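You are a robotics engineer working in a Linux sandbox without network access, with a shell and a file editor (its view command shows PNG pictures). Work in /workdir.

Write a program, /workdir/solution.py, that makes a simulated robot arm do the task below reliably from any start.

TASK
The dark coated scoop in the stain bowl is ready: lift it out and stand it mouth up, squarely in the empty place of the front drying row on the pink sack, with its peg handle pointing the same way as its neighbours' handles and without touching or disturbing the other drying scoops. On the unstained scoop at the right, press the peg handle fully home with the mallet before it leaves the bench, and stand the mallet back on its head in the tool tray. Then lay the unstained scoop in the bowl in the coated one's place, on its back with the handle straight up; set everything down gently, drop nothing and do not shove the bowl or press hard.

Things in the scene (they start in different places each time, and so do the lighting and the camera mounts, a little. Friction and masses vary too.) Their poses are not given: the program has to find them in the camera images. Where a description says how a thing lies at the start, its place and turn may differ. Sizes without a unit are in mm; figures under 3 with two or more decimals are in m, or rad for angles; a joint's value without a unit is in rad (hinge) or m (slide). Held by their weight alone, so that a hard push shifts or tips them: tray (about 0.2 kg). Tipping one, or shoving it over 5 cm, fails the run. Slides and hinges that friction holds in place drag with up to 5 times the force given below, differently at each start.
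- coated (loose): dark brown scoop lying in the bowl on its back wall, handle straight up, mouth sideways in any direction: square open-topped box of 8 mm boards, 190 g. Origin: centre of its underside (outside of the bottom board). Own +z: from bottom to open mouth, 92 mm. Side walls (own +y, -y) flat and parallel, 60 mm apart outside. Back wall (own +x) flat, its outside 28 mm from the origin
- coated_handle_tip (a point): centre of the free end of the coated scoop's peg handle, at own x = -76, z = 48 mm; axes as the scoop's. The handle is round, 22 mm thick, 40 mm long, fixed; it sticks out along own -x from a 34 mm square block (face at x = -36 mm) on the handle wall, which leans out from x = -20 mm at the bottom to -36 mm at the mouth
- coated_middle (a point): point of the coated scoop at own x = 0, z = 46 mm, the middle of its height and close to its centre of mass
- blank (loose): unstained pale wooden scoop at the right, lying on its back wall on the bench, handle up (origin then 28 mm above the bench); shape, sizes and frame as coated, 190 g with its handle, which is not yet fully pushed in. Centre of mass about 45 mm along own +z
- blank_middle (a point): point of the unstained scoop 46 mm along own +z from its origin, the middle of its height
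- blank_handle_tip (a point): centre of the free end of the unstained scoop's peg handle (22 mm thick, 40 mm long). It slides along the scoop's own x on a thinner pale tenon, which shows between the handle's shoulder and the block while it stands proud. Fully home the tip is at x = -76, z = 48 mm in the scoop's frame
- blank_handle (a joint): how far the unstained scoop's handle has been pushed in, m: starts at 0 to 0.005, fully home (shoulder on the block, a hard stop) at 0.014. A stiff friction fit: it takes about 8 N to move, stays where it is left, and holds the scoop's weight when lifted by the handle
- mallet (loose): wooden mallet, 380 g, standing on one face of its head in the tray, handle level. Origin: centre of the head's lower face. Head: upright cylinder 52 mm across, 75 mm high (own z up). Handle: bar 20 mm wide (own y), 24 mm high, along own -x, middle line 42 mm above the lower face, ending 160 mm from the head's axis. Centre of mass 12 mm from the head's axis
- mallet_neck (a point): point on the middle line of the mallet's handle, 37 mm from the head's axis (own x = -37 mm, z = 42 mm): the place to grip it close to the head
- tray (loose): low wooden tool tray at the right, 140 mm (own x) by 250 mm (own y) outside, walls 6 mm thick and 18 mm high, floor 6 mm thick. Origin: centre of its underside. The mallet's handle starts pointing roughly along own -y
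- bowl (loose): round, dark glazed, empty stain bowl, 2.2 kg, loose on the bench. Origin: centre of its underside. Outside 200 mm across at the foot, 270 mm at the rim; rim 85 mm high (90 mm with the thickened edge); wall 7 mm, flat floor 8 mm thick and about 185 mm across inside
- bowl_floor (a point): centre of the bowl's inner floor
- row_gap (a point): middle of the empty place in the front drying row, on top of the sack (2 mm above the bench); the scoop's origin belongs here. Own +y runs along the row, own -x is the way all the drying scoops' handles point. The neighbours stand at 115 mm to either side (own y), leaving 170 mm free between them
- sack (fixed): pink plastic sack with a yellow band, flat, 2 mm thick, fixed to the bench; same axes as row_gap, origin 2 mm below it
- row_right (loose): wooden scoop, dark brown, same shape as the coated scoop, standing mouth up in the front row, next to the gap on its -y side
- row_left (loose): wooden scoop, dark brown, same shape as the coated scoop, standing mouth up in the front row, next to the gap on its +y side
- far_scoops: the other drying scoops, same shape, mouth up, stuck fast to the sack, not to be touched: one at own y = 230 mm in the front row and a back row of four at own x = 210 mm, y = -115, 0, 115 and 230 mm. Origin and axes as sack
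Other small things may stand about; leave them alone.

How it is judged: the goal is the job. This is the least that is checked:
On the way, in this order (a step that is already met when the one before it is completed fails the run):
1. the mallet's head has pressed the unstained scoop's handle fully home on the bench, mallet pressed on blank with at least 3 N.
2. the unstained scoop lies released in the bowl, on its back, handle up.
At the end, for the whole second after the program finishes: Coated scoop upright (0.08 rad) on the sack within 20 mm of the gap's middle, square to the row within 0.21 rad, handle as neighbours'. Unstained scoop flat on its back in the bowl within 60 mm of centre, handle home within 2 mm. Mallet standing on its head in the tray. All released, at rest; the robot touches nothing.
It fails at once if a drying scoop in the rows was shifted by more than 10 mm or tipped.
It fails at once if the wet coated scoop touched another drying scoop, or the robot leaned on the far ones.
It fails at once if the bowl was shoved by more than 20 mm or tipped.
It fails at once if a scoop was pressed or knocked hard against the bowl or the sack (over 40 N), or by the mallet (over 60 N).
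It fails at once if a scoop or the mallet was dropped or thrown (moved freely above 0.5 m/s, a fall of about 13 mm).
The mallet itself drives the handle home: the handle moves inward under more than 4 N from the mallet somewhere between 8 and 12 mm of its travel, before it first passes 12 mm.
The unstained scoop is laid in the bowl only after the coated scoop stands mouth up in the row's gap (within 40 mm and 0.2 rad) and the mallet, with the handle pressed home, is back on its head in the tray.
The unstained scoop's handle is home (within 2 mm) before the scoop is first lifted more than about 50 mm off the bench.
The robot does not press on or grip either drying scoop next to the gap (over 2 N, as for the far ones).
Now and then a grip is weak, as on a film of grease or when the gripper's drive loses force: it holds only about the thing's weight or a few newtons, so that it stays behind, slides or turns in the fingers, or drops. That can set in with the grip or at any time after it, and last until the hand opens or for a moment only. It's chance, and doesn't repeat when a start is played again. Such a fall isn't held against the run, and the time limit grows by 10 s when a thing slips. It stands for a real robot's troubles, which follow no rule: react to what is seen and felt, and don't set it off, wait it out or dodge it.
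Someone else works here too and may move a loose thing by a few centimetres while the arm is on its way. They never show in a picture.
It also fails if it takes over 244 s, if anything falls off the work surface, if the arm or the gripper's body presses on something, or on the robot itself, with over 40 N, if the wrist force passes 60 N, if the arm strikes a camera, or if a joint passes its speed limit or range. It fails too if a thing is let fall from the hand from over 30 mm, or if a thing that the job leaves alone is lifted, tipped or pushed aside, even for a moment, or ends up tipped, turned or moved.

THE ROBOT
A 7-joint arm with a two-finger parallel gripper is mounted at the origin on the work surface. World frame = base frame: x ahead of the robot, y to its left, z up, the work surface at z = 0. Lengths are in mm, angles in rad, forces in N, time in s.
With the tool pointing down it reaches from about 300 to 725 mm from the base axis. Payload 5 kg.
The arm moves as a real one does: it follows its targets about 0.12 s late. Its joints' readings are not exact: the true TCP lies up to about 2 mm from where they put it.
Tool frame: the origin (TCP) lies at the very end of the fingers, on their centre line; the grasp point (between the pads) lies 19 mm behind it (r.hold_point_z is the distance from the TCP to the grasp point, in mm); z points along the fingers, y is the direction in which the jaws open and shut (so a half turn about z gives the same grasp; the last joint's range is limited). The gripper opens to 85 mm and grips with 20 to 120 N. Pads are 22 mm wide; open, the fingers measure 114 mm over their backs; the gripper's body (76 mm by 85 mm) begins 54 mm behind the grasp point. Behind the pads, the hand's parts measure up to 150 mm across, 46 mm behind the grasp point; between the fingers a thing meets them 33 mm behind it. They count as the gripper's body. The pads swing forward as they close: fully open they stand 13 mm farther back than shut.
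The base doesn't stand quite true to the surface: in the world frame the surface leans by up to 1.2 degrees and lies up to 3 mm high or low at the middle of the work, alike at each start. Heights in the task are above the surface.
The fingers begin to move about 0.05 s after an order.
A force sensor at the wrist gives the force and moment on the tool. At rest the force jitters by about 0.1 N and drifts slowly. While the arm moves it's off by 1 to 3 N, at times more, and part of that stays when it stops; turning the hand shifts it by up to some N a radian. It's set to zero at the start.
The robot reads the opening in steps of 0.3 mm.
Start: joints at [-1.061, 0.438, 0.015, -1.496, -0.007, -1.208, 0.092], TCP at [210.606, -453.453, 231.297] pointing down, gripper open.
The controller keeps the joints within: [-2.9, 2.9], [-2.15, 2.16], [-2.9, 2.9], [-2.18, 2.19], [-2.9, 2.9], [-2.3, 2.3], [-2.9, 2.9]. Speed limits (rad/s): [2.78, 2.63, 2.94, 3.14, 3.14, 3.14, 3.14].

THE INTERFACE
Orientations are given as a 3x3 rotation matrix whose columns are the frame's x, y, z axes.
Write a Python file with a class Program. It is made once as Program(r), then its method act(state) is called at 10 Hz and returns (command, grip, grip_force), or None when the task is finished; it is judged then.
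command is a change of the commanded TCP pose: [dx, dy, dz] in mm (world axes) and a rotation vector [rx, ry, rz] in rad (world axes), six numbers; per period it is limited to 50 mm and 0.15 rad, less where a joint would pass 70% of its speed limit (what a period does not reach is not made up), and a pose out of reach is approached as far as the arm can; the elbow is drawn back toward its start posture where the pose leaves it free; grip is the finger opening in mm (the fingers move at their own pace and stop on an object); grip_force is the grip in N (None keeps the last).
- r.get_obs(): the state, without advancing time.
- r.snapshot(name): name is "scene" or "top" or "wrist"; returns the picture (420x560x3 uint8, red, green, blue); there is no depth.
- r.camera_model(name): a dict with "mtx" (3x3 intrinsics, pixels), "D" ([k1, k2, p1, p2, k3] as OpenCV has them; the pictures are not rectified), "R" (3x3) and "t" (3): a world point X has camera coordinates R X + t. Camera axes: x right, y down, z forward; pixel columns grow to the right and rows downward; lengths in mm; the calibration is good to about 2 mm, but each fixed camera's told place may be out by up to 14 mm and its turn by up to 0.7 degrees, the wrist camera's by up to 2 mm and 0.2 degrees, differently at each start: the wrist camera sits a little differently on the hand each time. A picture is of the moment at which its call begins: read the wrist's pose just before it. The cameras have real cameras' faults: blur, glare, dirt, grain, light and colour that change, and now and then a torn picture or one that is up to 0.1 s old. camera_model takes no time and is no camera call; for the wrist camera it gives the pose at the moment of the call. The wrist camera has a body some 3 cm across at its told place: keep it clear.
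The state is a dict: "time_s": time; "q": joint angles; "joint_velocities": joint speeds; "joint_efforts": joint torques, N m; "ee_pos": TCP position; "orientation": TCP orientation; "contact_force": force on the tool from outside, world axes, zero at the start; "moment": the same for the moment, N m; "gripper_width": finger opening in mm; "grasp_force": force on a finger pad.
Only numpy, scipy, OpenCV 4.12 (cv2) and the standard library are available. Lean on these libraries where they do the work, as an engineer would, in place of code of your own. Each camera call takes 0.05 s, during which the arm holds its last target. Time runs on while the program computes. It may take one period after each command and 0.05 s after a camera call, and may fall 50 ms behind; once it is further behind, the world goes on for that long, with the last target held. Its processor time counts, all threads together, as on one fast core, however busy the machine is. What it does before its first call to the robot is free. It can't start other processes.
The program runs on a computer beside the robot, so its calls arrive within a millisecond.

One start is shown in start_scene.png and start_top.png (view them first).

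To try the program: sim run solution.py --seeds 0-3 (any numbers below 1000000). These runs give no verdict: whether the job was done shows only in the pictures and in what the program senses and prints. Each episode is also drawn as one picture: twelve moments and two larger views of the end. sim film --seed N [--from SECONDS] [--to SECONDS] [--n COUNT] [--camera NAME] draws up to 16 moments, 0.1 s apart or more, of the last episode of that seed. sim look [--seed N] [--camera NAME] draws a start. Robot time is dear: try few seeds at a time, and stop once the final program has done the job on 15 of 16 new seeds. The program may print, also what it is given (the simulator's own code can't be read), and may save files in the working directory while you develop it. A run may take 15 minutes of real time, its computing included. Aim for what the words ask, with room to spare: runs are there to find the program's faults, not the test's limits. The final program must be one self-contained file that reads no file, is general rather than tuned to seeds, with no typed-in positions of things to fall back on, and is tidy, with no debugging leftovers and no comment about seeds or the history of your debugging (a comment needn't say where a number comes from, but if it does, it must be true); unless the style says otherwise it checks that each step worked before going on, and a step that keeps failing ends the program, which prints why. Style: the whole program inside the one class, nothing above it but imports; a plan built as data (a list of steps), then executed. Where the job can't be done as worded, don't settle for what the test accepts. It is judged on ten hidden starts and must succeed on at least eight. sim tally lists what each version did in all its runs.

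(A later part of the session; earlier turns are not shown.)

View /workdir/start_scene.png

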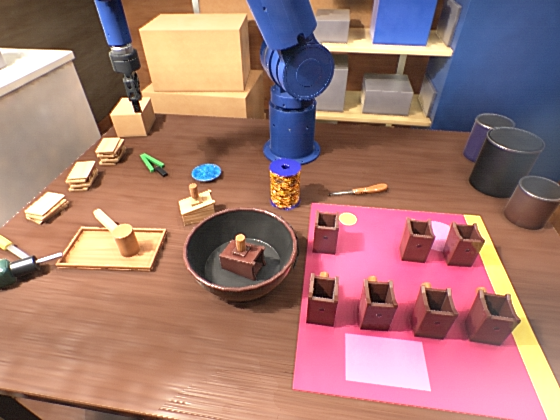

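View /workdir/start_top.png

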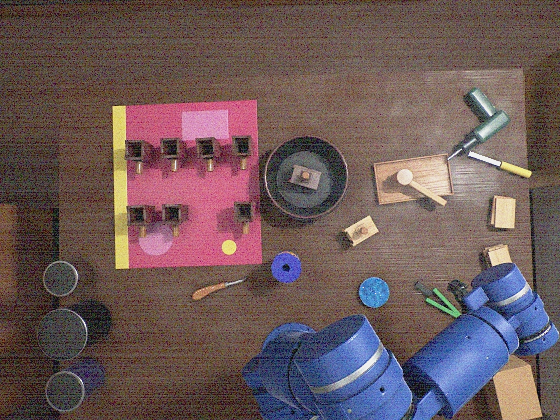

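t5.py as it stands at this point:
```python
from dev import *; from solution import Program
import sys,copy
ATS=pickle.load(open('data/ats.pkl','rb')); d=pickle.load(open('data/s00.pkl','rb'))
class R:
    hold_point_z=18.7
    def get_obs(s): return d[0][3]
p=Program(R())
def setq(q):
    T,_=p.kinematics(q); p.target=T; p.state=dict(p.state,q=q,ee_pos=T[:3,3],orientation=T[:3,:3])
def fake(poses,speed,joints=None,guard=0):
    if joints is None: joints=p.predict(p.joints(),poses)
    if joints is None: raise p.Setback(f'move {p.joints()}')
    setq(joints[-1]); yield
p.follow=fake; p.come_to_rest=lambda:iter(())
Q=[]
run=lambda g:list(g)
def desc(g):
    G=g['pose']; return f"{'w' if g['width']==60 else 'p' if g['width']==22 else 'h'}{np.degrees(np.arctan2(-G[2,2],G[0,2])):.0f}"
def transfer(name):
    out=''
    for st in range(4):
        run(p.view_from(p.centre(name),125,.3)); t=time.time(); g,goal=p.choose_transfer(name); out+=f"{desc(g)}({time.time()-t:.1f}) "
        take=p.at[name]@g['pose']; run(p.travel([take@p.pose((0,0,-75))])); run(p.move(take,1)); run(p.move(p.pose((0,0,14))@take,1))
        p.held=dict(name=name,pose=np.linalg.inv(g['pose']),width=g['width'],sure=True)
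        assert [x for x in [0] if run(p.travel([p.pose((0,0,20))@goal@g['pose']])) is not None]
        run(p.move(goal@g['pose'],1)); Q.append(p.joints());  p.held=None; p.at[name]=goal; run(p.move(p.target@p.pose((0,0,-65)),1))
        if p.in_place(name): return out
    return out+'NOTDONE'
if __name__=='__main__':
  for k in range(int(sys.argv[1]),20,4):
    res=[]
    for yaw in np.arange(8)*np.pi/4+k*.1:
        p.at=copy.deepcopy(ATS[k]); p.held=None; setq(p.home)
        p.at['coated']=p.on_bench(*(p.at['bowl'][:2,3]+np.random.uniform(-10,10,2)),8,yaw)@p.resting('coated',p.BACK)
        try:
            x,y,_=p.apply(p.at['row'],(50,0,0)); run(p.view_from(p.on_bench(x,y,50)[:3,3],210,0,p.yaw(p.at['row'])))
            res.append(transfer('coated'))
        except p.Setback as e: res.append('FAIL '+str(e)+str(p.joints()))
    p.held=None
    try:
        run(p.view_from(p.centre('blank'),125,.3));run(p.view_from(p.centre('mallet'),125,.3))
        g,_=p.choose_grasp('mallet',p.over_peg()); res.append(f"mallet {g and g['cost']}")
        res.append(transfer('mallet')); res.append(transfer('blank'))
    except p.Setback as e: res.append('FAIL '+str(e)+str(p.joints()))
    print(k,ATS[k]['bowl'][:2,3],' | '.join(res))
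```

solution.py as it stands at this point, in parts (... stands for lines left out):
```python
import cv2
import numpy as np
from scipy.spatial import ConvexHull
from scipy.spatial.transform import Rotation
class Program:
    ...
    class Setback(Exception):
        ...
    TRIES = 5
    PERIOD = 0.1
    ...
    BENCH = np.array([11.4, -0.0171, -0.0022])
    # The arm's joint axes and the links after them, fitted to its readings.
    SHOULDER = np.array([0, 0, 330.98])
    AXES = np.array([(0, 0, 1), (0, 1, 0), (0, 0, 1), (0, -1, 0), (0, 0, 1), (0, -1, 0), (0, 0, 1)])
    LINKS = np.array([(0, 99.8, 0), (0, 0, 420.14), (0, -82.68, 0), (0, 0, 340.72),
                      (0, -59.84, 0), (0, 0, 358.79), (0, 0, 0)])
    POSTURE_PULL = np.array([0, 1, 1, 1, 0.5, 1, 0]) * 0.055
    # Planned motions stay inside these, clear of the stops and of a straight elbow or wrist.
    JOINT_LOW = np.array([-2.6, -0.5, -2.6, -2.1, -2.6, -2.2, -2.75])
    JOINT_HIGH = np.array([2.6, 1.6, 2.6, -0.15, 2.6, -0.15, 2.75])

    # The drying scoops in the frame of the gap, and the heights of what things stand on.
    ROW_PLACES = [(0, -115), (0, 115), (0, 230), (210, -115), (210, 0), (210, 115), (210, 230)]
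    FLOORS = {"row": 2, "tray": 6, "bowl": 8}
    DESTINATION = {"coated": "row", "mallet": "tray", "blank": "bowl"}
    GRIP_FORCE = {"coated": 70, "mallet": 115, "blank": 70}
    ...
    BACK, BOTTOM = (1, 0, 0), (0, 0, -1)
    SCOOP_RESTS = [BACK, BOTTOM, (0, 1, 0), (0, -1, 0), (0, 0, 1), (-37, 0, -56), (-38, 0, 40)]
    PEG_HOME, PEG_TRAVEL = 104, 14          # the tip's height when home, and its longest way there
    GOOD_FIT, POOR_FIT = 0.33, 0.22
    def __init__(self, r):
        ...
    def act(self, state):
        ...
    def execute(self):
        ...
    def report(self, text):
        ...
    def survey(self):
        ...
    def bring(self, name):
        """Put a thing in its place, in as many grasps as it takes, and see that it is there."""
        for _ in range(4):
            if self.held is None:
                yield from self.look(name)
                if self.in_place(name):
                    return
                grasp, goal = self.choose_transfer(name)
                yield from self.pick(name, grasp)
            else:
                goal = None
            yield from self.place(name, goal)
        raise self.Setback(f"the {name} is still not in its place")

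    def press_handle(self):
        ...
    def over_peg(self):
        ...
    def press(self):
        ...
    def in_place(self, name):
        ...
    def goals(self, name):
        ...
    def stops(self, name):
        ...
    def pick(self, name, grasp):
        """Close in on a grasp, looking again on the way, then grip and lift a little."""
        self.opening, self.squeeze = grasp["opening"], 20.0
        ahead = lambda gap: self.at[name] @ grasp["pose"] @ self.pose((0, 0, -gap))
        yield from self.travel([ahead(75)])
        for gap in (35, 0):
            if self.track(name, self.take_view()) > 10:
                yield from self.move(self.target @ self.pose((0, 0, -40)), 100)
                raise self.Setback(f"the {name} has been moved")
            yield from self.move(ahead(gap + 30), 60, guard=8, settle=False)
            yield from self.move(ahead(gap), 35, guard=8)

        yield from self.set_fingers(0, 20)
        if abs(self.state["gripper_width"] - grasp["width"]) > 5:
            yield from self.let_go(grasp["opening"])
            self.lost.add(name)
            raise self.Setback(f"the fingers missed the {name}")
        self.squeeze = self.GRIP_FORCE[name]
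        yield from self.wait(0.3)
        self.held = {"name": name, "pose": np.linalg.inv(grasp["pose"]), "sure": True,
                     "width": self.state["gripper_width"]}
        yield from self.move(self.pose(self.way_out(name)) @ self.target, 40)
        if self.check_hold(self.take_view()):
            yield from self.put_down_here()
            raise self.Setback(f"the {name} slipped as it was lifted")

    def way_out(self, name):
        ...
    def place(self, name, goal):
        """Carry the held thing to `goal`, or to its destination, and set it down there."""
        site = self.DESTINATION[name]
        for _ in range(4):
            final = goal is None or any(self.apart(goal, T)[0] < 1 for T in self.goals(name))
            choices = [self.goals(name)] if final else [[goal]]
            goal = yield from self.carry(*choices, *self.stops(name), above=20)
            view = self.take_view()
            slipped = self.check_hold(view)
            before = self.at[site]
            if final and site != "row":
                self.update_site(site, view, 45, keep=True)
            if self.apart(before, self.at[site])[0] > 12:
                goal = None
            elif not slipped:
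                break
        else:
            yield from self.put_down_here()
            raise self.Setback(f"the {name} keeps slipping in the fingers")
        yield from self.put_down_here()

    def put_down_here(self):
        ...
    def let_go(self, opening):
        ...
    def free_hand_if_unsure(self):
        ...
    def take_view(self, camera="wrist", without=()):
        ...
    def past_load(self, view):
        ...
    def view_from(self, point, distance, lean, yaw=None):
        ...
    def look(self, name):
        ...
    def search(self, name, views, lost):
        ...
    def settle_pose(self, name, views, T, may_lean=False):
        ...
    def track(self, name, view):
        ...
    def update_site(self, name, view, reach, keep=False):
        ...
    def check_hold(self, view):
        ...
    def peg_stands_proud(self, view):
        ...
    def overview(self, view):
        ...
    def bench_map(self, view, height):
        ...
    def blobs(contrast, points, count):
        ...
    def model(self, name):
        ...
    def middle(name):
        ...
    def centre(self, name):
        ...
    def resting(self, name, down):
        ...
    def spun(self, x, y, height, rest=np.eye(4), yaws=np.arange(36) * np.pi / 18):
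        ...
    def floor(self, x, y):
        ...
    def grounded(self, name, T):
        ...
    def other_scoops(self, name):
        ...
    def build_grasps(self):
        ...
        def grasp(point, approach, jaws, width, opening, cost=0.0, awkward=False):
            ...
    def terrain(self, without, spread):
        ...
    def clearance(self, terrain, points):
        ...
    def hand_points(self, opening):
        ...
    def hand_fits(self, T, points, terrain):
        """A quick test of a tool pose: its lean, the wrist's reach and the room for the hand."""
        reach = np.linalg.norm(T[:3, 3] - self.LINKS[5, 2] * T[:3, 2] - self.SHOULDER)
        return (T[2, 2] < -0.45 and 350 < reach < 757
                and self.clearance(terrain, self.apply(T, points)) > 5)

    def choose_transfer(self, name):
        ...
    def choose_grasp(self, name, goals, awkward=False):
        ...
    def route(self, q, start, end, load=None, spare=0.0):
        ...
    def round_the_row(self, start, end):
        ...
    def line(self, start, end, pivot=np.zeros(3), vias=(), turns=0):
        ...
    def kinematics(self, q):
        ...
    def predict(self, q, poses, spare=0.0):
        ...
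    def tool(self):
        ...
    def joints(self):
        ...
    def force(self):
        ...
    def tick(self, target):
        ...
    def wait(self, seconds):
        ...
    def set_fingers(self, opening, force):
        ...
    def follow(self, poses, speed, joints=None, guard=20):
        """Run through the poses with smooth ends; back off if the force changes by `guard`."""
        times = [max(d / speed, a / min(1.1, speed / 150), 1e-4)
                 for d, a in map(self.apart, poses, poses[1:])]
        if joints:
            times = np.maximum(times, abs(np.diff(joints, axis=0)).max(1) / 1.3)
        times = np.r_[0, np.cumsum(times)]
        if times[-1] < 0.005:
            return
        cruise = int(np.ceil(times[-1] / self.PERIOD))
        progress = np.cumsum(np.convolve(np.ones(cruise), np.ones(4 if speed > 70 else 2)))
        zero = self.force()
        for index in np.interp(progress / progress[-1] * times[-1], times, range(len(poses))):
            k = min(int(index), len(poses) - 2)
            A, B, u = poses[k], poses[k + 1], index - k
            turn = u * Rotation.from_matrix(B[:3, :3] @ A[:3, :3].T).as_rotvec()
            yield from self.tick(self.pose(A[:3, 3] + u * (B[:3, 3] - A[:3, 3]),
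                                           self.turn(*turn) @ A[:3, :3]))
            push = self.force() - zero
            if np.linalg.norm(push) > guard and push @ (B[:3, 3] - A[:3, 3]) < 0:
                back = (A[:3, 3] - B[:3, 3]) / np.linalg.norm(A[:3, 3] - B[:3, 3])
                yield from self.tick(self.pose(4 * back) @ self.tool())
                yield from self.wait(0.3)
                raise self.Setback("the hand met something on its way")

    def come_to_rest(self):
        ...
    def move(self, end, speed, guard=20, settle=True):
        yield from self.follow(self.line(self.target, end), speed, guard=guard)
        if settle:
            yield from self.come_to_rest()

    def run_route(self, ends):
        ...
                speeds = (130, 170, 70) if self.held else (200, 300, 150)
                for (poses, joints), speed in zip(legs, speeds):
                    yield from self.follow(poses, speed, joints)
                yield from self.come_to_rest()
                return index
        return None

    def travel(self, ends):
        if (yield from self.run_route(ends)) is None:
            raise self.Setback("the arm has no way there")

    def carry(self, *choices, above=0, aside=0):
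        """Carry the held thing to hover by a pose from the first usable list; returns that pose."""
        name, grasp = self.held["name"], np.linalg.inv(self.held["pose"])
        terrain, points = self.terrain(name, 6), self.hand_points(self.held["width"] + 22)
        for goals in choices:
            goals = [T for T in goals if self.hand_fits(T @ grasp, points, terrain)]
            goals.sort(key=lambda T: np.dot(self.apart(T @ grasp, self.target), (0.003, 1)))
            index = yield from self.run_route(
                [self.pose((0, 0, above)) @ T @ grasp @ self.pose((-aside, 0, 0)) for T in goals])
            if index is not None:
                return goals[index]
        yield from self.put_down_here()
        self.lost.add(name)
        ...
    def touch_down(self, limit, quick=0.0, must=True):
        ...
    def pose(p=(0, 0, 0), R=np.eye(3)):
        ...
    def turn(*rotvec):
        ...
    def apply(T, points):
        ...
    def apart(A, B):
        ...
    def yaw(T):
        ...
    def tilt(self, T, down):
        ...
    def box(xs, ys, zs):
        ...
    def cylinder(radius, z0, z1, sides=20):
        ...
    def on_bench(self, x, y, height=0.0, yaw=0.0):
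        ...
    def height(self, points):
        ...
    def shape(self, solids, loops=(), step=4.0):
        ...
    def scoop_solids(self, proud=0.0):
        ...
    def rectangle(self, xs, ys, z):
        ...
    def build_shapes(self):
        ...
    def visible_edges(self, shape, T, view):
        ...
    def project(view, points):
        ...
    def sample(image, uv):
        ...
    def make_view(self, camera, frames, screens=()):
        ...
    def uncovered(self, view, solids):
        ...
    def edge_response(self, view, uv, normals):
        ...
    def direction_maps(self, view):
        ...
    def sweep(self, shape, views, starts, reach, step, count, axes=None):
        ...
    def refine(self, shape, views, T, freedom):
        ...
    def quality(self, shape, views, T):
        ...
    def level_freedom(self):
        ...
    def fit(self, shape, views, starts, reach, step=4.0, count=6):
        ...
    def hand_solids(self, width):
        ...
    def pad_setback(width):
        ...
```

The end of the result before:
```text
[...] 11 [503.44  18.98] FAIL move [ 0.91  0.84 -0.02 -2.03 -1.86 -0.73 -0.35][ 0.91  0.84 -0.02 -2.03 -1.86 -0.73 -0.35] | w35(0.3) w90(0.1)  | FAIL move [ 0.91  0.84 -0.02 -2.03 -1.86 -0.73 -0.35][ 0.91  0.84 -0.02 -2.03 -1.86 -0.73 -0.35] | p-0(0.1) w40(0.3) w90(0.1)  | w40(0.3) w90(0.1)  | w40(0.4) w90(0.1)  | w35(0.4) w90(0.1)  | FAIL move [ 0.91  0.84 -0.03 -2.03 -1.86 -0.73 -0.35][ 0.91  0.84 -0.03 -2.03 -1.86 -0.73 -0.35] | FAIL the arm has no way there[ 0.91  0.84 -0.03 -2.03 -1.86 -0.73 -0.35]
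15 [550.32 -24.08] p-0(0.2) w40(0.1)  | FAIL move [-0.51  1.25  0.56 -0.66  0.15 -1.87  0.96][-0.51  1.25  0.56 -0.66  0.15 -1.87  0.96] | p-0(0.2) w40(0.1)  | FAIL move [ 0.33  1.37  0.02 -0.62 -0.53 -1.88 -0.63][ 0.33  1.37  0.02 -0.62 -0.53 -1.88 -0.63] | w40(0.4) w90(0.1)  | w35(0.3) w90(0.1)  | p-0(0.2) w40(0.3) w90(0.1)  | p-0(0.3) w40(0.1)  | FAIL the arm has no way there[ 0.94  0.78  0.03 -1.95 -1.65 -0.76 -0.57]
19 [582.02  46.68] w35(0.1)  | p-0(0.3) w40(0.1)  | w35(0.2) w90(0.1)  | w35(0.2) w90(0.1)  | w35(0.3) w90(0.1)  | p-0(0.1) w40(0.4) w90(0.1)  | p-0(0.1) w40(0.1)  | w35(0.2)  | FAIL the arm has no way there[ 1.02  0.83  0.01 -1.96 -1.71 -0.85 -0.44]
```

```bash
cd /workdir; python3 - <<'E'
s=open('task.txt').read()
s=s.replace('''        reach = np.linalg.norm(T[:3, 3] - self.LINKS[5, 2] * T[:3, 2] - self.SHOULDER)
        return (T[2, 2] < -0.45 and 350 < reach < 757
                and self.clearance(terrain, self.apply(T, points)) > 5)''','''        if T[2, 2] > -0.45:
            return False
        wrists = T[:3, 3] - np.outer(self.LINKS[5, 2] + np.array([0, 70]), T[:3, 2])
        reach = np.linalg.norm(wrists - self.SHOULDER, axis=1)
        return (390 < reach.min() and reach.max() < 756
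                and self.clearance(terrain, self.apply(T, points)) > 5)''')
s=s.replace('''        yield from self.follow(self.line(self.target, end), speed, guard=guard)
''','''        poses = self.line(self.target, end)
        yield from self.follow(poses, speed, self.predict(self.joints(), poses), guard)
''')
s=s.replace('''    def travel(self, ends):
        if (yield from self.run_route(ends)) is None:
            raise self.Setback("the arm has no way there")
''','''    def travel(self, ends):
        """Go to one of the tool poses, if need be by way of an upright pose at mid reach."""
        if (yield from self.run_route(ends)) is not None:
            return
        bearing = np.arctan2(*self.target[1::-1, 3])
        upright = self.pose(R=self.turn(0, 0, bearing)) @ self.pose((520, 0, 260), np.diag([1, -1, -1]))
        if (yield from self.run_route([upright])) is None:
            yield from self.move(self.pose((0, 0, max(0, 200 - self.target[2, 3]))) @ self.target, 100)
            yield from self.move(upright, 100)
        if (yield from self.run_route(ends)) is None:
            raise self.Setback("the arm has no way there")
''')
s=s.replace("for _ in range(4):\n            if self.held is None:","for _ in range(5):\n            if self.held is None:")
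open('task.txt','w').write(s)
c=open('consts.txt').read()
c=c.replace("[-2.6, -0.5, -2.6, -2.1, -2.6, -2.2, -2.75]","[-2.6, -0.5, -2.6, -2.1, -1.7, -2.2, -2.75]").replace("[2.6, 1.6, 2.6, -0.15, 2.6, -0.15, 2.75]","[2.6, 1.6, 2.6, -0.15, 1.7, -0.25, 2.75]")
open('consts.txt','w').write(c)
t=open('t5.py').read()
t=t.replace("    print(k,ATS","    print(k,np.min(Q,0),np.max(Q,0),ATS")
open('t5.py','w').write(t)
E
cat head.txt consts.txt task.txt vision.txt > solution.py
for i in 0 1 2 3; do OMP_NUM_THREADS=1 python3 t5.py $i > o$i.txt 2>&1 & done; wait; cat o?.txt | sed 's/([0-9.]*)//g'
```

```text
0 [-0.77  0.72 -0.66 -1.73 -0.54 -1.68 -2.23] [ 0.98  1.36  0.65 -0.79  0.81 -0.53  2.39] [567.8    9.04] p-0 w40 w90  | p-0 w40 w90  | w40 w90  | w35 w90  | p-0 w40 w90  | w35 w90  | w40 w90  | p-0 w40 w90  | mallet 0 | h90  | p-0 
4 [-0.82  0.49 -0.66 -1.95 -0.58 -1.68 -2.46] [ 1.16  1.36  0.65 -0.79  0.81 -0.53  2.55] [425.97  19.11] w40 w90  | w35 w90  | p-0 w40 w90  | p-0 w40 w90  | p-0 w40 w90  | w40 w90  | p-0 w40 w90  | w35 w90  | mallet 0 | h90  | p-0 
8 [-0.82  0.49 -0.66 -1.95 -0.76 -1.68 -2.46] [ 1.16  1.36  0.65 -0.79  0.81 -0.53  2.55] [665.22   6.43] p-0 w40 w90  | w40 w90  | w35 w90  | p-0 w40 w90  | w35 w90  | w35 w90  | p-0 w40 w90  | p-0 w40 w90  | mallet 0 | h90  | p-0 
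12 [-0.94  0.49 -0.76 -2.05 -0.76 -1.68 -2.46] [ 1.25  1.36  0.65 -0.79  0.81 -0.41  2.55] [434.99 -31.38] w35 w90  | w40 w90  | p-0 w40 w90  | p-0 w40 w90  | w40 w90  | w35 w90  | w35 w90  | p-0 w40 w90  | mallet 0 | h90  | p-0 
16 [-0.94  0.49 -0.76 -2.05 -0.76 -1.68 -2.46] [ 1.25  1.36  0.65 -0.79  0.91 -0.41  2.55] [517.77  -4.19] w40 w90  | p-0 w40 w90  | p-0 w40 w90  | w35 w90  | w35 w90  | p-0 w40 w90  | p-0 w40 w90  | w35 w90  | mallet 0 | h90  | p-0 
1 [-0.71  0.82 -0.26 -1.33 -0.72 -1.34 -1.98] [ 0.67  1.22  0.56 -0.96  0.53 -1.06  1.22] [622.2   23.91] p-0 w40 w90  | p-0 w40 w90  | w35 w90  | p-0 w40 w90  | p-0 w40 w90  | w45 w90  | w40 w90  | p-0 w40 w90  | mallet 0 | h90  | p-0 
5 [-0.73  0.82 -0.26 -1.33 -0.75 -1.55 -2.38] [ 0.67  1.4   0.56 -0.73  0.53 -1.05  2.24] [650.47 -22.33] p-0 w40 w90  | p-0 w40 w90  | w40 w90  | p-0 w40 w90  | w35 w90  | w35 w90  | p-0 w40 w90  | p-0 w40 w90  | mallet 0 | h90  | p-0 
9 [-1.09  0.59 -0.77 -1.92 -0.75 -1.55 -2.48] [ 1.03  1.4   0.56 -0.73  0.95 -0.45  2.46] [485.12 -84.76] w35 w90  | w40 w90  | p-0 w40 w90  | p-0 w40 w90  | w40 w90  | w35 w90  | w35 w90  | w35 w90  | mallet 0 | h90  | p-0 
13 [-1.09  0.59 -0.77 -1.92 -0.75 -1.55 -2.48] [ 1.27  1.4   0.56 -0.73  0.95 -0.45  2.48] [498.06  51.6 ] w35 w90  | p-0 w40 w90  | p-0 w40 w90  | p-0 w40 w90  | w35 w90  | w35 w90  | w35 w90  | p-0 w40 w90  | mallet 0 | h90  | p-0 
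17 [-1.09  0.59 -0.77 -1.92 -0.75 -1.64 -2.48] [ 1.27  1.4   0.56 -0.73  0.95 -0.45  2.48] [554.03  15.5 ] p-0 w40 w90  | p-0 w40 w90  | p-0 w40 w90  | w35 w90  | w40 w90  | p-0 w40 w90  | p-0 w40 w90  | p-0 w40 w90  | mallet 0 | h90  | p-0 
2 [-0.64  0.89 -0.52 -1.46 -0.75 -1.51 -2.17] [ 0.79  1.33  0.6  -0.78  0.47 -0.71  2.24] [656.8    9.07] p-0 w40 w90  | p-0 w40 w90  | w40 w90  | p-0 w40 w90  | p-0 w40 w90  | w40 w90  | w35 w90  | p-0 w40 w90  | mallet 0 | h90  | p-0 
6 [-0.93  0.74 -0.52 -1.72 -0.75 -1.63 -2.35] [ 0.79  1.33  0.6  -0.78  0.81 -0.71  2.24] [573.71 -36.74] p-0 w40 w90  | w35 w90  | w40 w90  | p-0 w40 w90  | w40 w90  | w40 w90  | p-0 w40 w90  | p-0 w40 w90  | mallet 0 | h90  | p-0 
10 [-0.93  0.74 -0.62 -1.72 -0.75 -1.63 -2.35] [ 0.91  1.33  0.6  -0.78  0.81 -0.6   2.3 ] [610.67   7.57] p-0 w40 w90  | w40 w90  | p-0 w40 w90  | p-0 w40 w90  | w35 w90  | w35 w90  | p-0 w40 w90  | p-0 w40 w90  | mallet 0 | h90  | p-0 
14 [-0.93  0.74 -0.62 -1.8  -0.75 -1.63 -2.42] [ 0.91  1.33  0.72 -0.78  0.81 -0.43  2.3 ] [645.75 -22.3 ] w40 w90  | w40 w90  | p-0 w40 w90  | w40 w90  | w40 w90  | p-0 w40 w90  | p-0 w40 w90  | p-0 w40 w90  | mallet 0 | h90  | p-0 
18 [-0.93  0.59 -0.8  -1.93 -0.75 -1.63 -2.42] [ 1.32  1.34  0.72 -0.78  0.81 -0.43  2.37] [491.74  56.05] w40 w90  | p-0 w40 w90  | p-0 w40 w90  | w40 w90  | w35 w90  | w40 w90  | p-0 w40 w90  | p-0 w40 w90  | mallet 0 | h90  | p-0 
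3 [-1.03  0.55 -0.76 -1.99 -0.64 -1.47 -2.49] [ 1.09  1.29  0.47 -0.95  0.98 -0.43  2.48] [454.86 -80.21] w40 w90  | w40 w90  | w35 w90  | p-0 w40 w90  | p-0 w40 w90  | w35 w90  | w35 w90  | w35 w90  | mallet 0 | h90  | p-0 
7 [-1.03  0.55 -0.76 -1.99 -0.71 -1.47 -2.49] [ 1.09  1.33  0.54 -0.95  0.98 -0.43  2.48] [608.77 -38.35] p-0 w40 w90  | w35 w90  | w40 w90  | p-0 w40 w90  | w35 w90  | w40 w90  | p-0 w40 w90  | p-0 w40 w90  | mallet 0 | h90  | p-0 
11 [-1.03  0.55 -0.76 -1.99 -0.71 -1.52 -2.49] [ 1.21  1.33  0.54 -0.95  0.98 -0.43  2.48] [503.44  18.98] w40 w90  | w40 w90  | p-0 w40 w90  | p-0 w40 w90  | w35 w90  | w35 w90  | w35 w90  | p-0 w40 w90  | mallet 0 | h90  | p-0 
15 [-1.03  0.55 -0.76 -1.99 -0.71 -1.56 -2.49] [ 1.21  1.33  0.54 -0.9   0.98 -0.43  2.48] [550.32 -24.08] w40 w90  | p-0 w40 w90  | p-0 w40 w90  | w40 w90  | w35 w90  | p-0 w40 w90  | p-0 w40 w90  | p-0 w40 w90  | mallet 0 | h90  | p-0 
19 [-1.03  0.55 -0.76 -1.99 -0.71 -1.56 -2.49] [ 1.21  1.33  0.54 -0.9   0.98 -0.43  2.48] [582.02  46.68] w40 w90  | p-0 w40 w90  | p-0 w40 w90  | w35 w90  | w40 w90  | p-0 w40 w90  | p-0 w40 w90  | p-0 w40 w90  | mallet 0 | h90  | p-0
```

```bash
cd /workdir; cat > wrap.txt <<'E'


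import pickle, os
Base = Program
class Program(Base):
    def __init__(s, r):
        os.makedirs(f'log/{TAG}', exist_ok=True)
        for f in os.listdir(f'log/{TAG}'): os.remove(f'log/{TAG}/{f}')
        s.f = open(f'log/{TAG}/states.pkl', 'wb'); s.n = 0; s.tf = open(f'log/{TAG}/trace.txt', 'w')
        super().__init__(r)
    def say(s, t): print(f"{s.state['time_s']:6.1f} [{s.n-1}] {t}", file=s.tf, flush=True)
    def report(s, t): s.say(t); super().report(t)
    def act(s, st):
        pickle.dump(dict(st, target=s.target, opening=s.opening, squeeze=s.squeeze, held=s.held and s.held['name']), s.f); s.f.flush()
        return super().act(st)
    def make_view(s, camera, frames, screens=()):
        pickle.dump(dict(camera=camera, frames=frames, screens=screens, state=s.state, at=s.at, held=s.held, pressed=s.pressed), open(f'log/{TAG}/v{s.n:03d}.pkl', 'wb')); s.n += 1
        return super().make_view(camera, frames, screens)
    def quality(s, *a):
        q = super().quality(*a); s.qs = getattr(s, 'qs', []) + [round(q, 2)]; return q
    def settle_pose(s, *a):
        q, T = super().settle_pose(*a); s.sp.append((q, T)); return q, T
    def search(s, *a):
        s.sp = []; return super().search(*a)
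    def look(s, name):
        n = s.n
        try: yield from super().look(name)
        finally:
            f = sorted(getattr(s,'sp',[]), key=lambda x: -x[0])
            if f: s.say(f"look {name} views {s.n-n} q {f[0][0]:.2f} rival {max([q for q,T in f if s.apart(T,f[0][1])[1]>.5],default=0):.2f} at {s.centre(name).round(1)} down {(-s.at[name][2,:3]).round(2)}" + (f" err {np.round(s.apart(s.at[name], s.at['row']),2)}" if name=='coated' else ''))
    def track(s, name, view):
        s.qs = []; d = super().track(name, view); s.say(f"track {name} {d:.1f} {s.qs}"); return d
    def check_hold(s, view):
        s.qs = []; d = super().check_hold(view); s.say(f"hold {d} {s.qs} w {s.state['gripper_width']:.1f} f {s.state['grasp_force']:.0f}"); return d
    def update_site(s, name, *a, **k):
        s.qs = []; o = s.at[name]; d = super().update_site(name, *a, **k); s.say(f"site {name} {s.qs} moved {np.round(s.apart(o, s.at[name]),2)}"); return d
    def peg_stands_proud(s, v):
        s.qs = []; d = super().peg_stands_proud(v); s.say(f"proud {d} {s.qs}"); return d
    def pick(s, name, g):
        G = g['pose']; s.say(f"pick {name} w{g['width']} {np.degrees(np.arctan2(-G[2,2],G[0,2])):.0f}")
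        yield from super().pick(name, g)
    def touch_down(s, *a, **k):
        z = s.target[2, 3]; r = yield from super().touch_down(*a, **k)
        low = s.held and s.height(s.apply(s.tool() @ s.held['pose'], s.model(s.held['name'])['corners'])).min()
        s.say(f"touch after {z-s.target[2,3]:.1f} low {low and round(low,1)} F {s.force()[2]-r:.1f}"); return r
E
cat > go.sh <<'E'
cat head.txt consts.txt task.txt vision.txt > solution.py
for s in "$@"; do (cat solution.py wrap.txt $EXTRA; echo "TAG='$s'") > dbg_$s.py; sim run dbg_$s.py --seeds $s > out_$s.txt 2>&1 & done; wait
for s in "$@"; do cat out_$s.txt; [ -n "$V" ] && cat log/$s/trace.txt; rm dbg_$s.py; done
E
V=1 bash go.sh 0
```

```text
seed 0: ran (21.57 s, 2.02 s of it while the program computed)
  peaks (forces smoothed over 0.04 s; joint_speed as a share of its limit): {'wrist_N': 47.15, 'joint_speed': 0.38}
  printed:
       5.8 s  done: survey the bench
      17.5 s  setback (stand the coated scoop in the gap): the hand met something on its way
      18.2 s  setback (stand the coated scoop in the gap): the hand met something on its way
      18.9 s  setback (stand the coated scoop in the gap): the hand met something on its way
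      19.6 s  setback (stand the coated scoop in the gap): the hand met something on its way
      20.3 s  setback (stand the coated scoop in the gap): the hand met something on its way
      20.3 s  giving up: could not stand the coated scoop in the gap in 5 tries
seed 0 drawn, picture: /workdir/pics/film_28_0.png
1 run
   5.8 [1] site row [0.42, 0.4, 0.34, 0.26] moved [1.058e+01 1.000e-02]
   5.8 [1] done: survey the bench
   8.5 [2] site bowl [0.4, 0.1, 0.12, 0.39] moved [4.98 0.  ]
   8.5 [2] look coated views 1 q 0.48 rival 0.36 at [562.6   7.5  37.8] down [ 1.    0.02 -0.01] err [279.67   2.22]
   8.5 [2] pick coated w60 40
  11.9 [3] track coated 4.2 [0.4, 0.41, 0.2, 0.13]
  14.3 [4] track coated 0.4 [0.42, 0.42, 0.21, 0.25]
  17.5 [4] setback (stand the coated scoop in the gap): the hand met something on its way
  18.2 [4] setback (stand the coated scoop in the gap): the hand met something on its way
  18.9 [4] setback (stand the coated scoop in the gap): the hand met something on its way
  19.6 [4] setback (stand the coated scoop in the gap): the hand met something on its way
  20.3 [4] setback (stand the coated scoop in the gap): the hand met something on its way
  20.3 [4] giving up: could not stand the coated scoop in the gap in 5 tries
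```

```bash
cd /workdir; cat > lg.py <<'E'
import pickle,sys,numpy as np
np.set_printoptions(precision=1,suppress=True,linewidth=200)
def load(tag):
    f=open(f'log/{tag}/states.pkl','rb'); L=[]
    while True:
        try: L.append(pickle.load(f))
        except EOFError: return L
if __name__=='__main__':
  for s in load(sys.argv[1]):
    if float(sys.argv[2])<=s['time_s']<=float(sys.argv[3]): print(f"{s['time_s']:.2f}",s['ee_pos'],s['target'][:3,3]-s['ee_pos'],s['contact_force'],s['moment']*100,f"w {s['gripper_width']:.1f}/{s['opening']:.0f} f {s['grasp_force']:.0f}/{s['squeeze']:.0f}",s['held'])
E
python3 lg.py 0 14 19; sim film --seed 0 --from 15 --to 18 --n 4 --camera wrist
```

View /workdir/pics/film_28_0.png

```text
14.03 [553.7 -30.2  69.5] [0.1 0.6 0. ] [-1.6 -1.8 -0.6] [-46.1  16.6   4.3] w 85.0/85 f 0/20 None
14.12 [553.5 -30.1  69.3] [0.2 0.5 0.2] [-1.5 -1.6 -0.7] [-46.4  17.    4.3] w 85.0/85 f 0/20 None
14.22 [553.5 -30.1  69.2] [0.3 0.5 0.3] [-1.5 -1.4 -0.8] [-46.3  19.1   5.2] w 85.0/85 f 0/20 None
14.32 [554.4 -30.6  69.5] [-0.6  1.   0. ] [-1.3 -1.8 -0.7] [-47.9  15.8   3.5] w 85.0/85 f 0/20 None
14.57 [554.  -29.9  69.4] [ 0.5  1.8 -1.8] [-1.5 -2.1 -0.6] [-46.5  16.8   4.2] w 85.0/85 f 0/20 None
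14.68 [554.4 -28.3  68.7] [ 0.8  1.7 -3.1] [-1.3 -1.6 -0.8] [-46.1  16.3   4.7] w 85.0/85 f 0/20 None
14.78 [554.2 -26.3  66.9] [ 1.4  0.7 -2.5] [-1.1 -2.   0.1] [-47.   16.3   4.2] w 85.0/85 f 0/20 None
14.88 [553.6 -24.3  65.1] [ 2.7  0.7 -3.3] [-1.9 -2.1 -1.1] [-45.3  18.5   6.3] w 85.0/85 f 0/20 None
14.97 [555.3 -23.4  62.8] [ 1.7  1.8 -3.6] [-1.8 -1.5 -0.7] [-46.9  16.8   3.6] w 85.0/85 f 0/20 None
15.07 [556.7 -21.7  60.4] [ 0.9  2.2 -3.8] [-1.8 -1.5 -0.2] [-46.7  16.5   4.7] w 85.0/85 f 0/20 None
15.18 [557.9 -20.   57.8] [ 0.4  2.4 -3.8] [-1.6 -1.5 -0.4] [-47.8  17.9   4.9] w 85.0/85 f 0/20 None
15.28 [559.  -18.2  55.2] [ 0.   2.7 -3.7] [-1.3 -1.8 -0.9] [-47.7  17.9   5. ] w 85.0/85 f 0/20 None
15.38 [560.  -16.5  52.7] [-0.3  2.9 -3.8] [-1.  -2.4 -0.5] [-47.2  17.5   4.1] w 85.0/85 f 0/20 None
15.47 [561.  -14.6  50.2] [-0.6  3.1 -3.8] [-1.5 -1.9 -0.7] [-47.   16.6   4.9] w 85.0/85 f 0/20 None
15.57 [561.9 -12.7  47.7] [-0.8  3.2 -3.9] [-1.6 -2.6 -0.5] [-47.5  16.6   4.2] w 85.0/85 f 0/20 None
15.68 [562.6 -10.8  45.3] [-1.2  2.3 -2.8] [-0.4 -1.8 -1.1] [-46.8  18.3   3.5] w 85.0/85 f 0/20 None
15.78 [562.8  -9.4  43.7] [-1.3  0.9 -1.2] [-0.9 -1.4 -0.9] [-47.   16.1   2.5] w 85.0/85 f 0/20 None
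15.88 [562.   -8.8  43.1] [-0.6  0.3 -0.6] [-1.3 -1.6 -0.7] [-46.4  17.2   4.4] w 85.0/85 f 0/20 None
15.97 [561.7  -9.   42.9] [-0.3  0.5 -0.4] [-1.5 -1.4 -0.8] [-46.9  16.4   4.4] w 85.0/85 f 0/20 None
16.07 [561.6  -9.2  42.8] [-0.2  0.7 -0.3] [-1.4 -1.6 -0.6] [-46.4  17.5   4.1] w 85.0/85 f 0/20 None
16.18 [561.5  -9.1  42.7] [-0.1  0.6 -0.2] [-1.5 -1.5 -0.7] [-46.5  18.9   4.4] w 79.4/0 f 0/20 None
16.27 [561.5  -9.   42.7] [-0.   0.5 -0.2] [-1.4 -1.6 -0.7] [-46.2  16.9   4. ] w 65.9/0 f 0/20 None
16.38 [561.6  -8.8  42.8] [-0.2  0.3 -0.3] [-2.2 -3.6  7. ] [12.7  2.5  5.3] w 59.9/0 f 21/20 None
16.48 [561.6  -8.8  42.8] [-0.1  0.3 -0.3] [-1.1 -3.7 10.4] [ 44.2 -19.5  -4.3] w 59.9/0 f 22/20 None
16.57 [561.7  -8.6  42.9] [-0.3  0.1 -0.4] [-2.4 -5.1 23.5] [159.  -36.6  -0.3] w 59.1/0 f 70/70 None
16.68 [561.7  -8.6  42.9] [-0.3  0.1 -0.4] [-1.9 -6.  26.3] [177.1 -48.4   3.2] w 59.1/0 f 71/70 None
16.77 [561.7  -8.6  42.9] [-0.3  0.1 -0.4] [-1.6 -6.7 28.8] [195.8 -59.3   1.8] w 59.1/0 f 71/70 None
16.88 [561.7  -8.6  42.9] [-0.3  0.   1.3] [-1.4 -6.9 31.1] [212.8 -77.2  -4.4] w 59.1/0 f 71/70 coated
16.98 [561.7  -8.5  42.9] [-0.3  0.   4.8] [-1.3 -7.5 34.4] [ 236.1 -102.8   -9.3] w 59.1/0 f 72/70 coated
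17.07 [560.8  -8.   43.1] [ 0.7 -0.5  8.1] [-0.9 -2.  -1.2] [-65.2  15.3   1.7] w 59.1/0 f 75/70 coated
17.18 [560.1  -8.1  43.7] [ 0.7  0.1 -4.6] [-1.5 -1.5 -2.8] [-78.6  28.1   4.9] w 59.1/0 f 75/70 coated
17.27 [559.7  -8.   43.1] [ 1.  0. -4.] [-2.6 -4.9  9.6] [  9.9 -44.3  -3.9] w 59.1/0 f 76/70 coated
17.38 [560.3  -6.7  43. ] [ 0.5 -1.4 -3.8] [-5.  -7.7 47.7] [ 330.7 -157.3   21.7] w 59.1/0 f 80/70 coated
17.48 [560.4  -6.6  43. ] [ 0.4 -1.4 -3.8] [-7.  -6.  45.5] [ 332.  -104.2   47.8] w 59.1/0 f 80/70 coated
17.57 [560.4  -6.6  43. ] [ 0.3 -1.4 -1.5] [-8.1 -7.  43.9] [304.  -89.9  53. ] w 59.1/0 f 80/70 coated
17.68 [560.5  -6.6  43. ] [ 0.3 -1.5  3.2] [-4.5 -6.2 36.8] [ 238.  -111.8   21.4] w 59.1/0 f 79/70 coated
17.77 [560.4  -7.1  43.4] [ 0.4 -1.   9.8] [-2.2 -1.9 -4.3] [-87.5  33.6   7. ] w 59.1/0 f 75/70 coated
17.88 [559.9  -7.8  45.7] [ 0.5  0.7 -6.4] [-0.9 -1.9 -2.5] [-77.   23.2   1.5] w 59.1/0 f 75/70 coated
17.98 [559.3  -7.6  44.7] [ 1.1  0.5 -5.3] [-1.5 -1.4 -2. ] [-77.4  23.5   1.9] w 59.1/0 f 75/70 coated
18.07 [559.1  -6.2  43. ] [ 1.3 -0.8 -3.6] [-4.5 -7.1 50.6] [ 332.7 -199.2   10.7] w 59.1/0 f 80/70 coated
18.18 [559.8  -6.   43.1] [ 0.6 -1.1 -3.7] [-6.1 -1.8 39.5] [ 320.6 -101.6   54.5] w 59.1/0 f 79/70 coated
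18.27 [559.8  -6.   43.1] [ 0.5 -1.1 -1.3] [-6.2 -1.8 39.5] [ 320.9 -103.    55.1] w 59.1/0 f 79/70 coated
18.38 [559.8  -6.   43.1] [ 0.5 -1.1  3.4] [-6.2 -1.8 39.6] [ 321.  -103.    54.8] w 59.1/0 f 79/70 coated
18.48 [560.2  -6.4  43.8] [ 0.2 -0.7  9.8] [-1.6 -1.6 -3.8] [-78.   29.8   6.8] w 59.1/0 f 75/70 coated
18.57 [560.5  -7.1  46.5] [-0.3  0.6 -6.8] [-1.4 -1.8 -1.7] [-72.9  22.9   1.4] w 59.1/0 f 75/70 coated
18.68 [559.9  -6.8  45.5] [ 0.3  0.4 -5.7] [-0.8 -1.9 -2.4] [-76.5  24.2   2.6] w 59.1/0 f 75/70 coated
18.77 [558.9  -5.7  43.2] [ 1.3 -0.7 -3.4] [-6.4 -8.8 38.9] [ 194.1 -126.5   15.5] w 59.1/0 f 79/70 coated
18.88 [560.   -5.3  43.2] [ 0.1 -1.2 -3.5] [-5.8 -0.9 29.9] [242.4 -63.8  52.2] w 59.1/0 f 78/70 coated
18.98 [560.   -5.3  43.2] [ 0.1 -1.2 -1.1] [-5.8 -1.2 29.8] [239.5 -65.6  50.3] w 59.1/0 f 78/70 coated
picture: /workdir/pics/part_0_0.png
```

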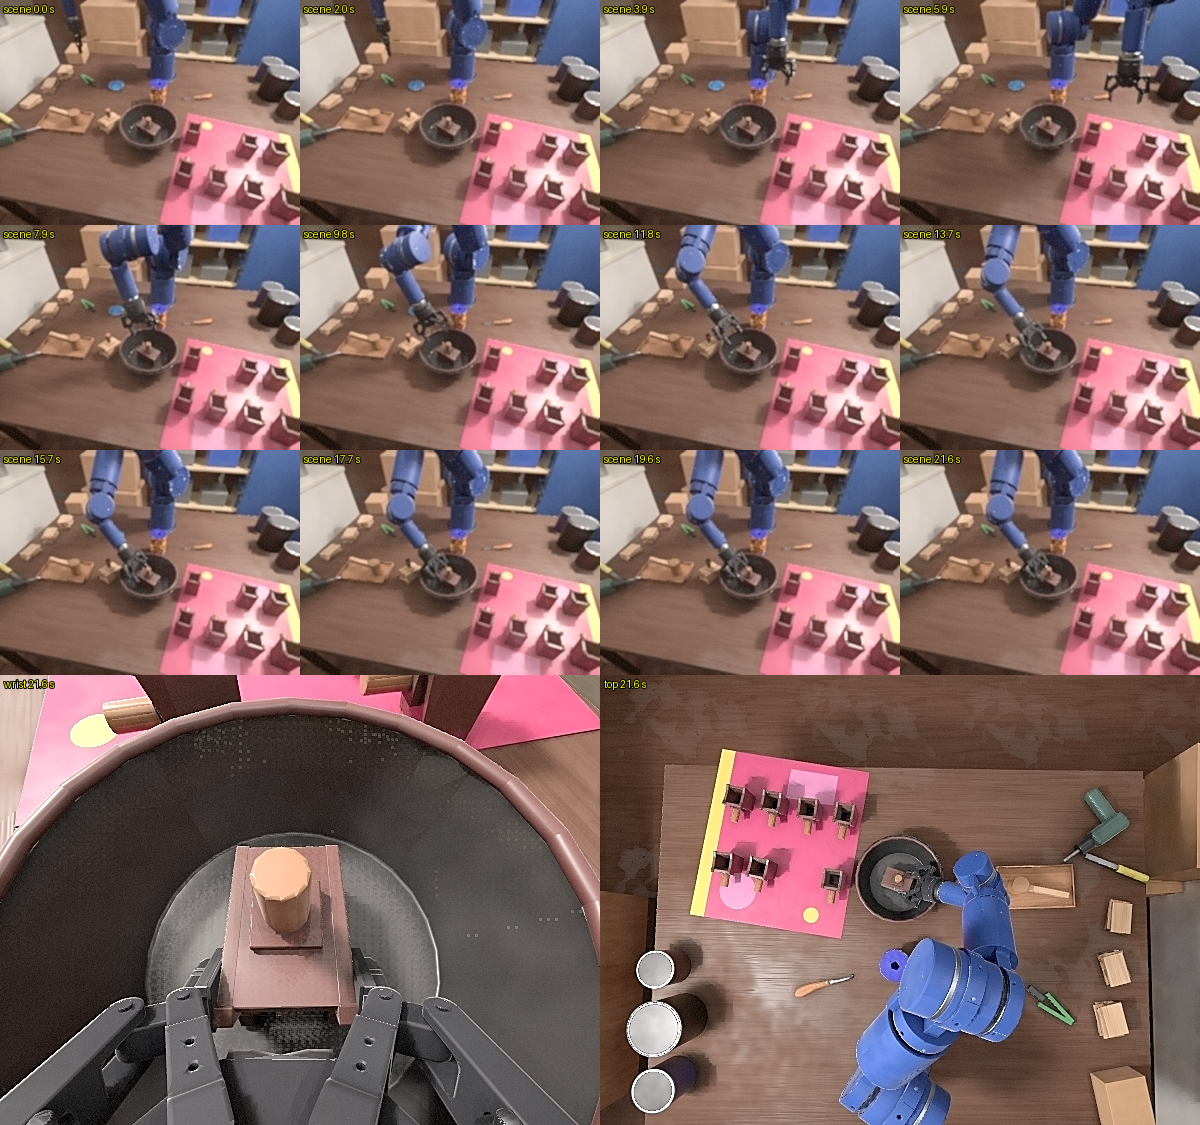

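```bash
cd /workdir; python3 - <<'E'
s=open('task.txt').read()
a=s.index('''        self.squeeze = self.GRIP_FORCE[name]
        yield from self.wait(0.3)'''); b=s.index("        if self.check_hold(self.take_view()):")
s=s[:a]+'''        self.held = {"name": name, "pose": np.linalg.inv(grasp["pose"]), "sure": True,
                     "width": self.state["gripper_width"]}
        # A firm grip drives the pads forward, so it waits until the thing is off the floor.
        lifted = self.pose(self.way_out(name)) @ self.target
        yield from self.move(self.pose((0, 0, 4)) @ self.target, 40, settle=False)
        self.squeeze = self.GRIP_FORCE[name]
        yield from self.move(lifted, 40)
'''+s[b:]
s=s.replace('''        zero = self.force()
        for index''','''        zero = self.force() * (np.linalg.norm(self.force()) < 7)        # more is a touch, not drift
        for index''')
open('task.txt','w').write(s)
E
V=1 bash go.sh 0
```

```text
seed 0: ran (123.3 s, 2.95 s of it while the program computed)
  peaks (forces smoothed over 0.04 s; joint_speed as a share of its limit): {'wrist_N': 56.03, 'joint_speed': 0.42}
  printed:
       5.3 s  done: survey the bench
      51.3 s  done: stand the coated scoop in the gap
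      78.7 s  pressed 10.8 mm against 12 N, stopped at 23 N, 111.9 mm above the bench
      79.2 s  setback (press the handle home): the mallet did not stop at the height of a seated handle
      89.7 s  pressed 0.5 mm against 47 N, stopped at 47 N, 111.6 mm above the bench
      90.2 s  setback (press the handle home): the mallet did not stop at the height of a seated handle
     100.1 s  pressed 0.6 mm against 49 N, stopped at 49 N, 111.6 mm above the bench
     100.6 s  setback (press the handle home): the mallet did not stop at the height of a seated handle
     110.8 s  pressed 0.7 mm against 57 N, stopped at 57 N, 111.5 mm above the bench
     111.3 s  setback (press the handle home): the mallet did not stop at the height of a seated handle
     121.5 s  pressed 0.6 mm against 48 N, stopped at 48 N, 111.6 mm above the bench
     122.0 s  setback (press the handle home): the mallet did not stop at the height of a seated handle
     122.0 s  giving up: could not press the handle home in 5 tries
seed 0 drawn, picture: /workdir/pics/film_29_0.png
1 run
   5.3 [1] site row [0.42, 0.41, 0.32, 0.26] moved [1.052e+01 1.000e-02]
   5.3 [1] done: survey the bench
   8.0 [2] site bowl [0.39, 0.1, 0.12, 0.4] moved [4.99 0.  ]
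   8.0 [2] look coated views 1 q 0.48 rival 0.35 at [562.4   7.5  37.8] down [ 1.    0.02 -0.01] err [279.62   2.22]
   8.0 [2] pick coated w60 40
  11.3 [3] track coated 4.2 [0.4, 0.4, 0.2, 0.14]
  13.6 [4] track coated 0.6 [0.43, 0.43, 0.2, 0.28]
  16.7 [5] hold False [0.42, 0.42, 0.32, 0.35, 0.22] w 59.1 f 75
  20.4 [6] hold False [0.37, 0.39, 0.32, 0.38, 0.24] w 59.1 f 75
  23.6 [6] touch after 17.4 low 11.4 F 8.6
  28.4 [7] site bowl [0.35, 0.13, 0.1, 0.34] moved [2.72 0.  ]
  28.4 [7] look coated views 1 q 0.58 rival 0.41 at [560.    3.7  55.8] down [-0.01  0.02 -1.  ] err [325.08   1.68]
  28.4 [7] pick coated w60 90
  31.9 [8] track coated 4.1 [0.44, 0.44, 0.25, 0.23]
  34.1 [9] track coated 0.2 [0.42, 0.42, 0.21, 0.14]
  37.1 [10] hold False [0.35, 0.27, 0.35, 0.32, 0.25] w 59.1 f 75
  42.4 [11] hold False [0.37, 0.28, 0.29, 0.37, 0.26] w 59.1 f 75
  46.2 [11] touch after 20.3 low 2.4 F 6.0
  51.3 [12] site bowl [0.2, 0.18, 0.16, 0.19] moved [0. 0.]
  51.3 [12] look coated views 1 q 0.53 rival 0.40 at [574.8 325.7  48.9] down [ 0.02  0.   -1.  ] err [3.85 0.01]
  51.3 [12] done: stand the coated scoop in the gap
  55.3 [13] look blank views 1 q 0.48 rival 0.36 at [ 540.4 -192.7   30.6] down [1.   0.01 0.01]
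  57.3 [14] site tray [0.68, 0.31, 0.46, 0.68] moved [1.89 0.01]
  57.3 [14] look mallet views 1 q 0.59 rival 0.29 at [ 552.9 -367.8   46.8] down [ 0.01 -0.02 -1.  ]
  57.3 [14] pick mallet w52 90
  61.0 [15] track mallet 5.6 [0.37, 0.38, 0.29, 0.27]
  63.2 [16] track mallet 0.3 [0.3, 0.31, 0.3, 0.26]
  66.6 [17] hold False [0.28, 0.26, 0.2, 0.22, 0.22] w 50.2 f 119
  69.2 [18] hold False [0.39, 0.45, 0.29, 0.47, 0.34] w 49.7 f 119
  69.2 [18] track blank 3.2 [0.55, 0.55, 0.27, 0.28]
  72.8 [18] touch after 1.7 low 122.7 F 11.7
  78.7 [18] pressed 10.8 mm against 12 N, stopped at 23 N, 111.9 mm above the bench
  79.2 [18] setback (press the handle home): the mallet did not stop at the height of a seated handle
  80.9 [19] hold False [0.44, 0.41, 0.31, 0.32, 0.45] w 49.7 f 120
  80.9 [19] track blank 0.1 [0.54, 0.54, 0.26, 0.28]
  87.7 [19] touch after 12.5 low 112.1 F 9.3
  89.7 [19] pressed 0.5 mm against 47 N, stopped at 47 N, 111.6 mm above the bench
  90.2 [19] setback (press the handle home): the mallet did not stop at the height of a seated handle
  92.0 [20] hold False [0.38, 0.43, 0.3, 0.31, 0.46] w 49.7 f 120
  92.0 [20] track blank 0.2 [0.55, 0.55, 0.27, 0.28]
  98.7 [20] touch after 12.4 low 112.2 F 4.9
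 100.1 [20] pressed 0.6 mm against 49 N, stopped at 49 N, 111.6 mm above the bench
 100.6 [20] setback (press the handle home): the mallet did not stop at the height of a seated handle
 102.4 [21] hold False [0.44, 0.42, 0.3, 0.31, 0.46] w 49.7 f 120
 102.4 [21] track blank 0.1 [0.55, 0.55, 0.26, 0.28]
 109.0 [21] touch after 12.3 low 112.2 F 6.1
 110.8 [21] pressed 0.7 mm against 57 N, stopped at 57 N, 111.5 mm above the bench
 111.3 [21] setback (press the handle home): the mallet did not stop at the height of a seated handle
 113.2 [22] hold False [0.44, 0.41, 0.29, 0.32, 0.36] w 49.7 f 120
 113.2 [22] track blank 0.2 [0.55, 0.55, 0.26, 0.27]
 119.9 [22] touch after 12.4 low 112.2 F 5.6
 121.5 [22] pressed 0.6 mm against 48 N, stopped at 48 N, 111.6 mm above the bench
 122.0 [22] setback (press the handle home): the mallet did not stop at the height of a seated handle
 122.0 [22] giving up: could not press the handle home in 5 tries
```

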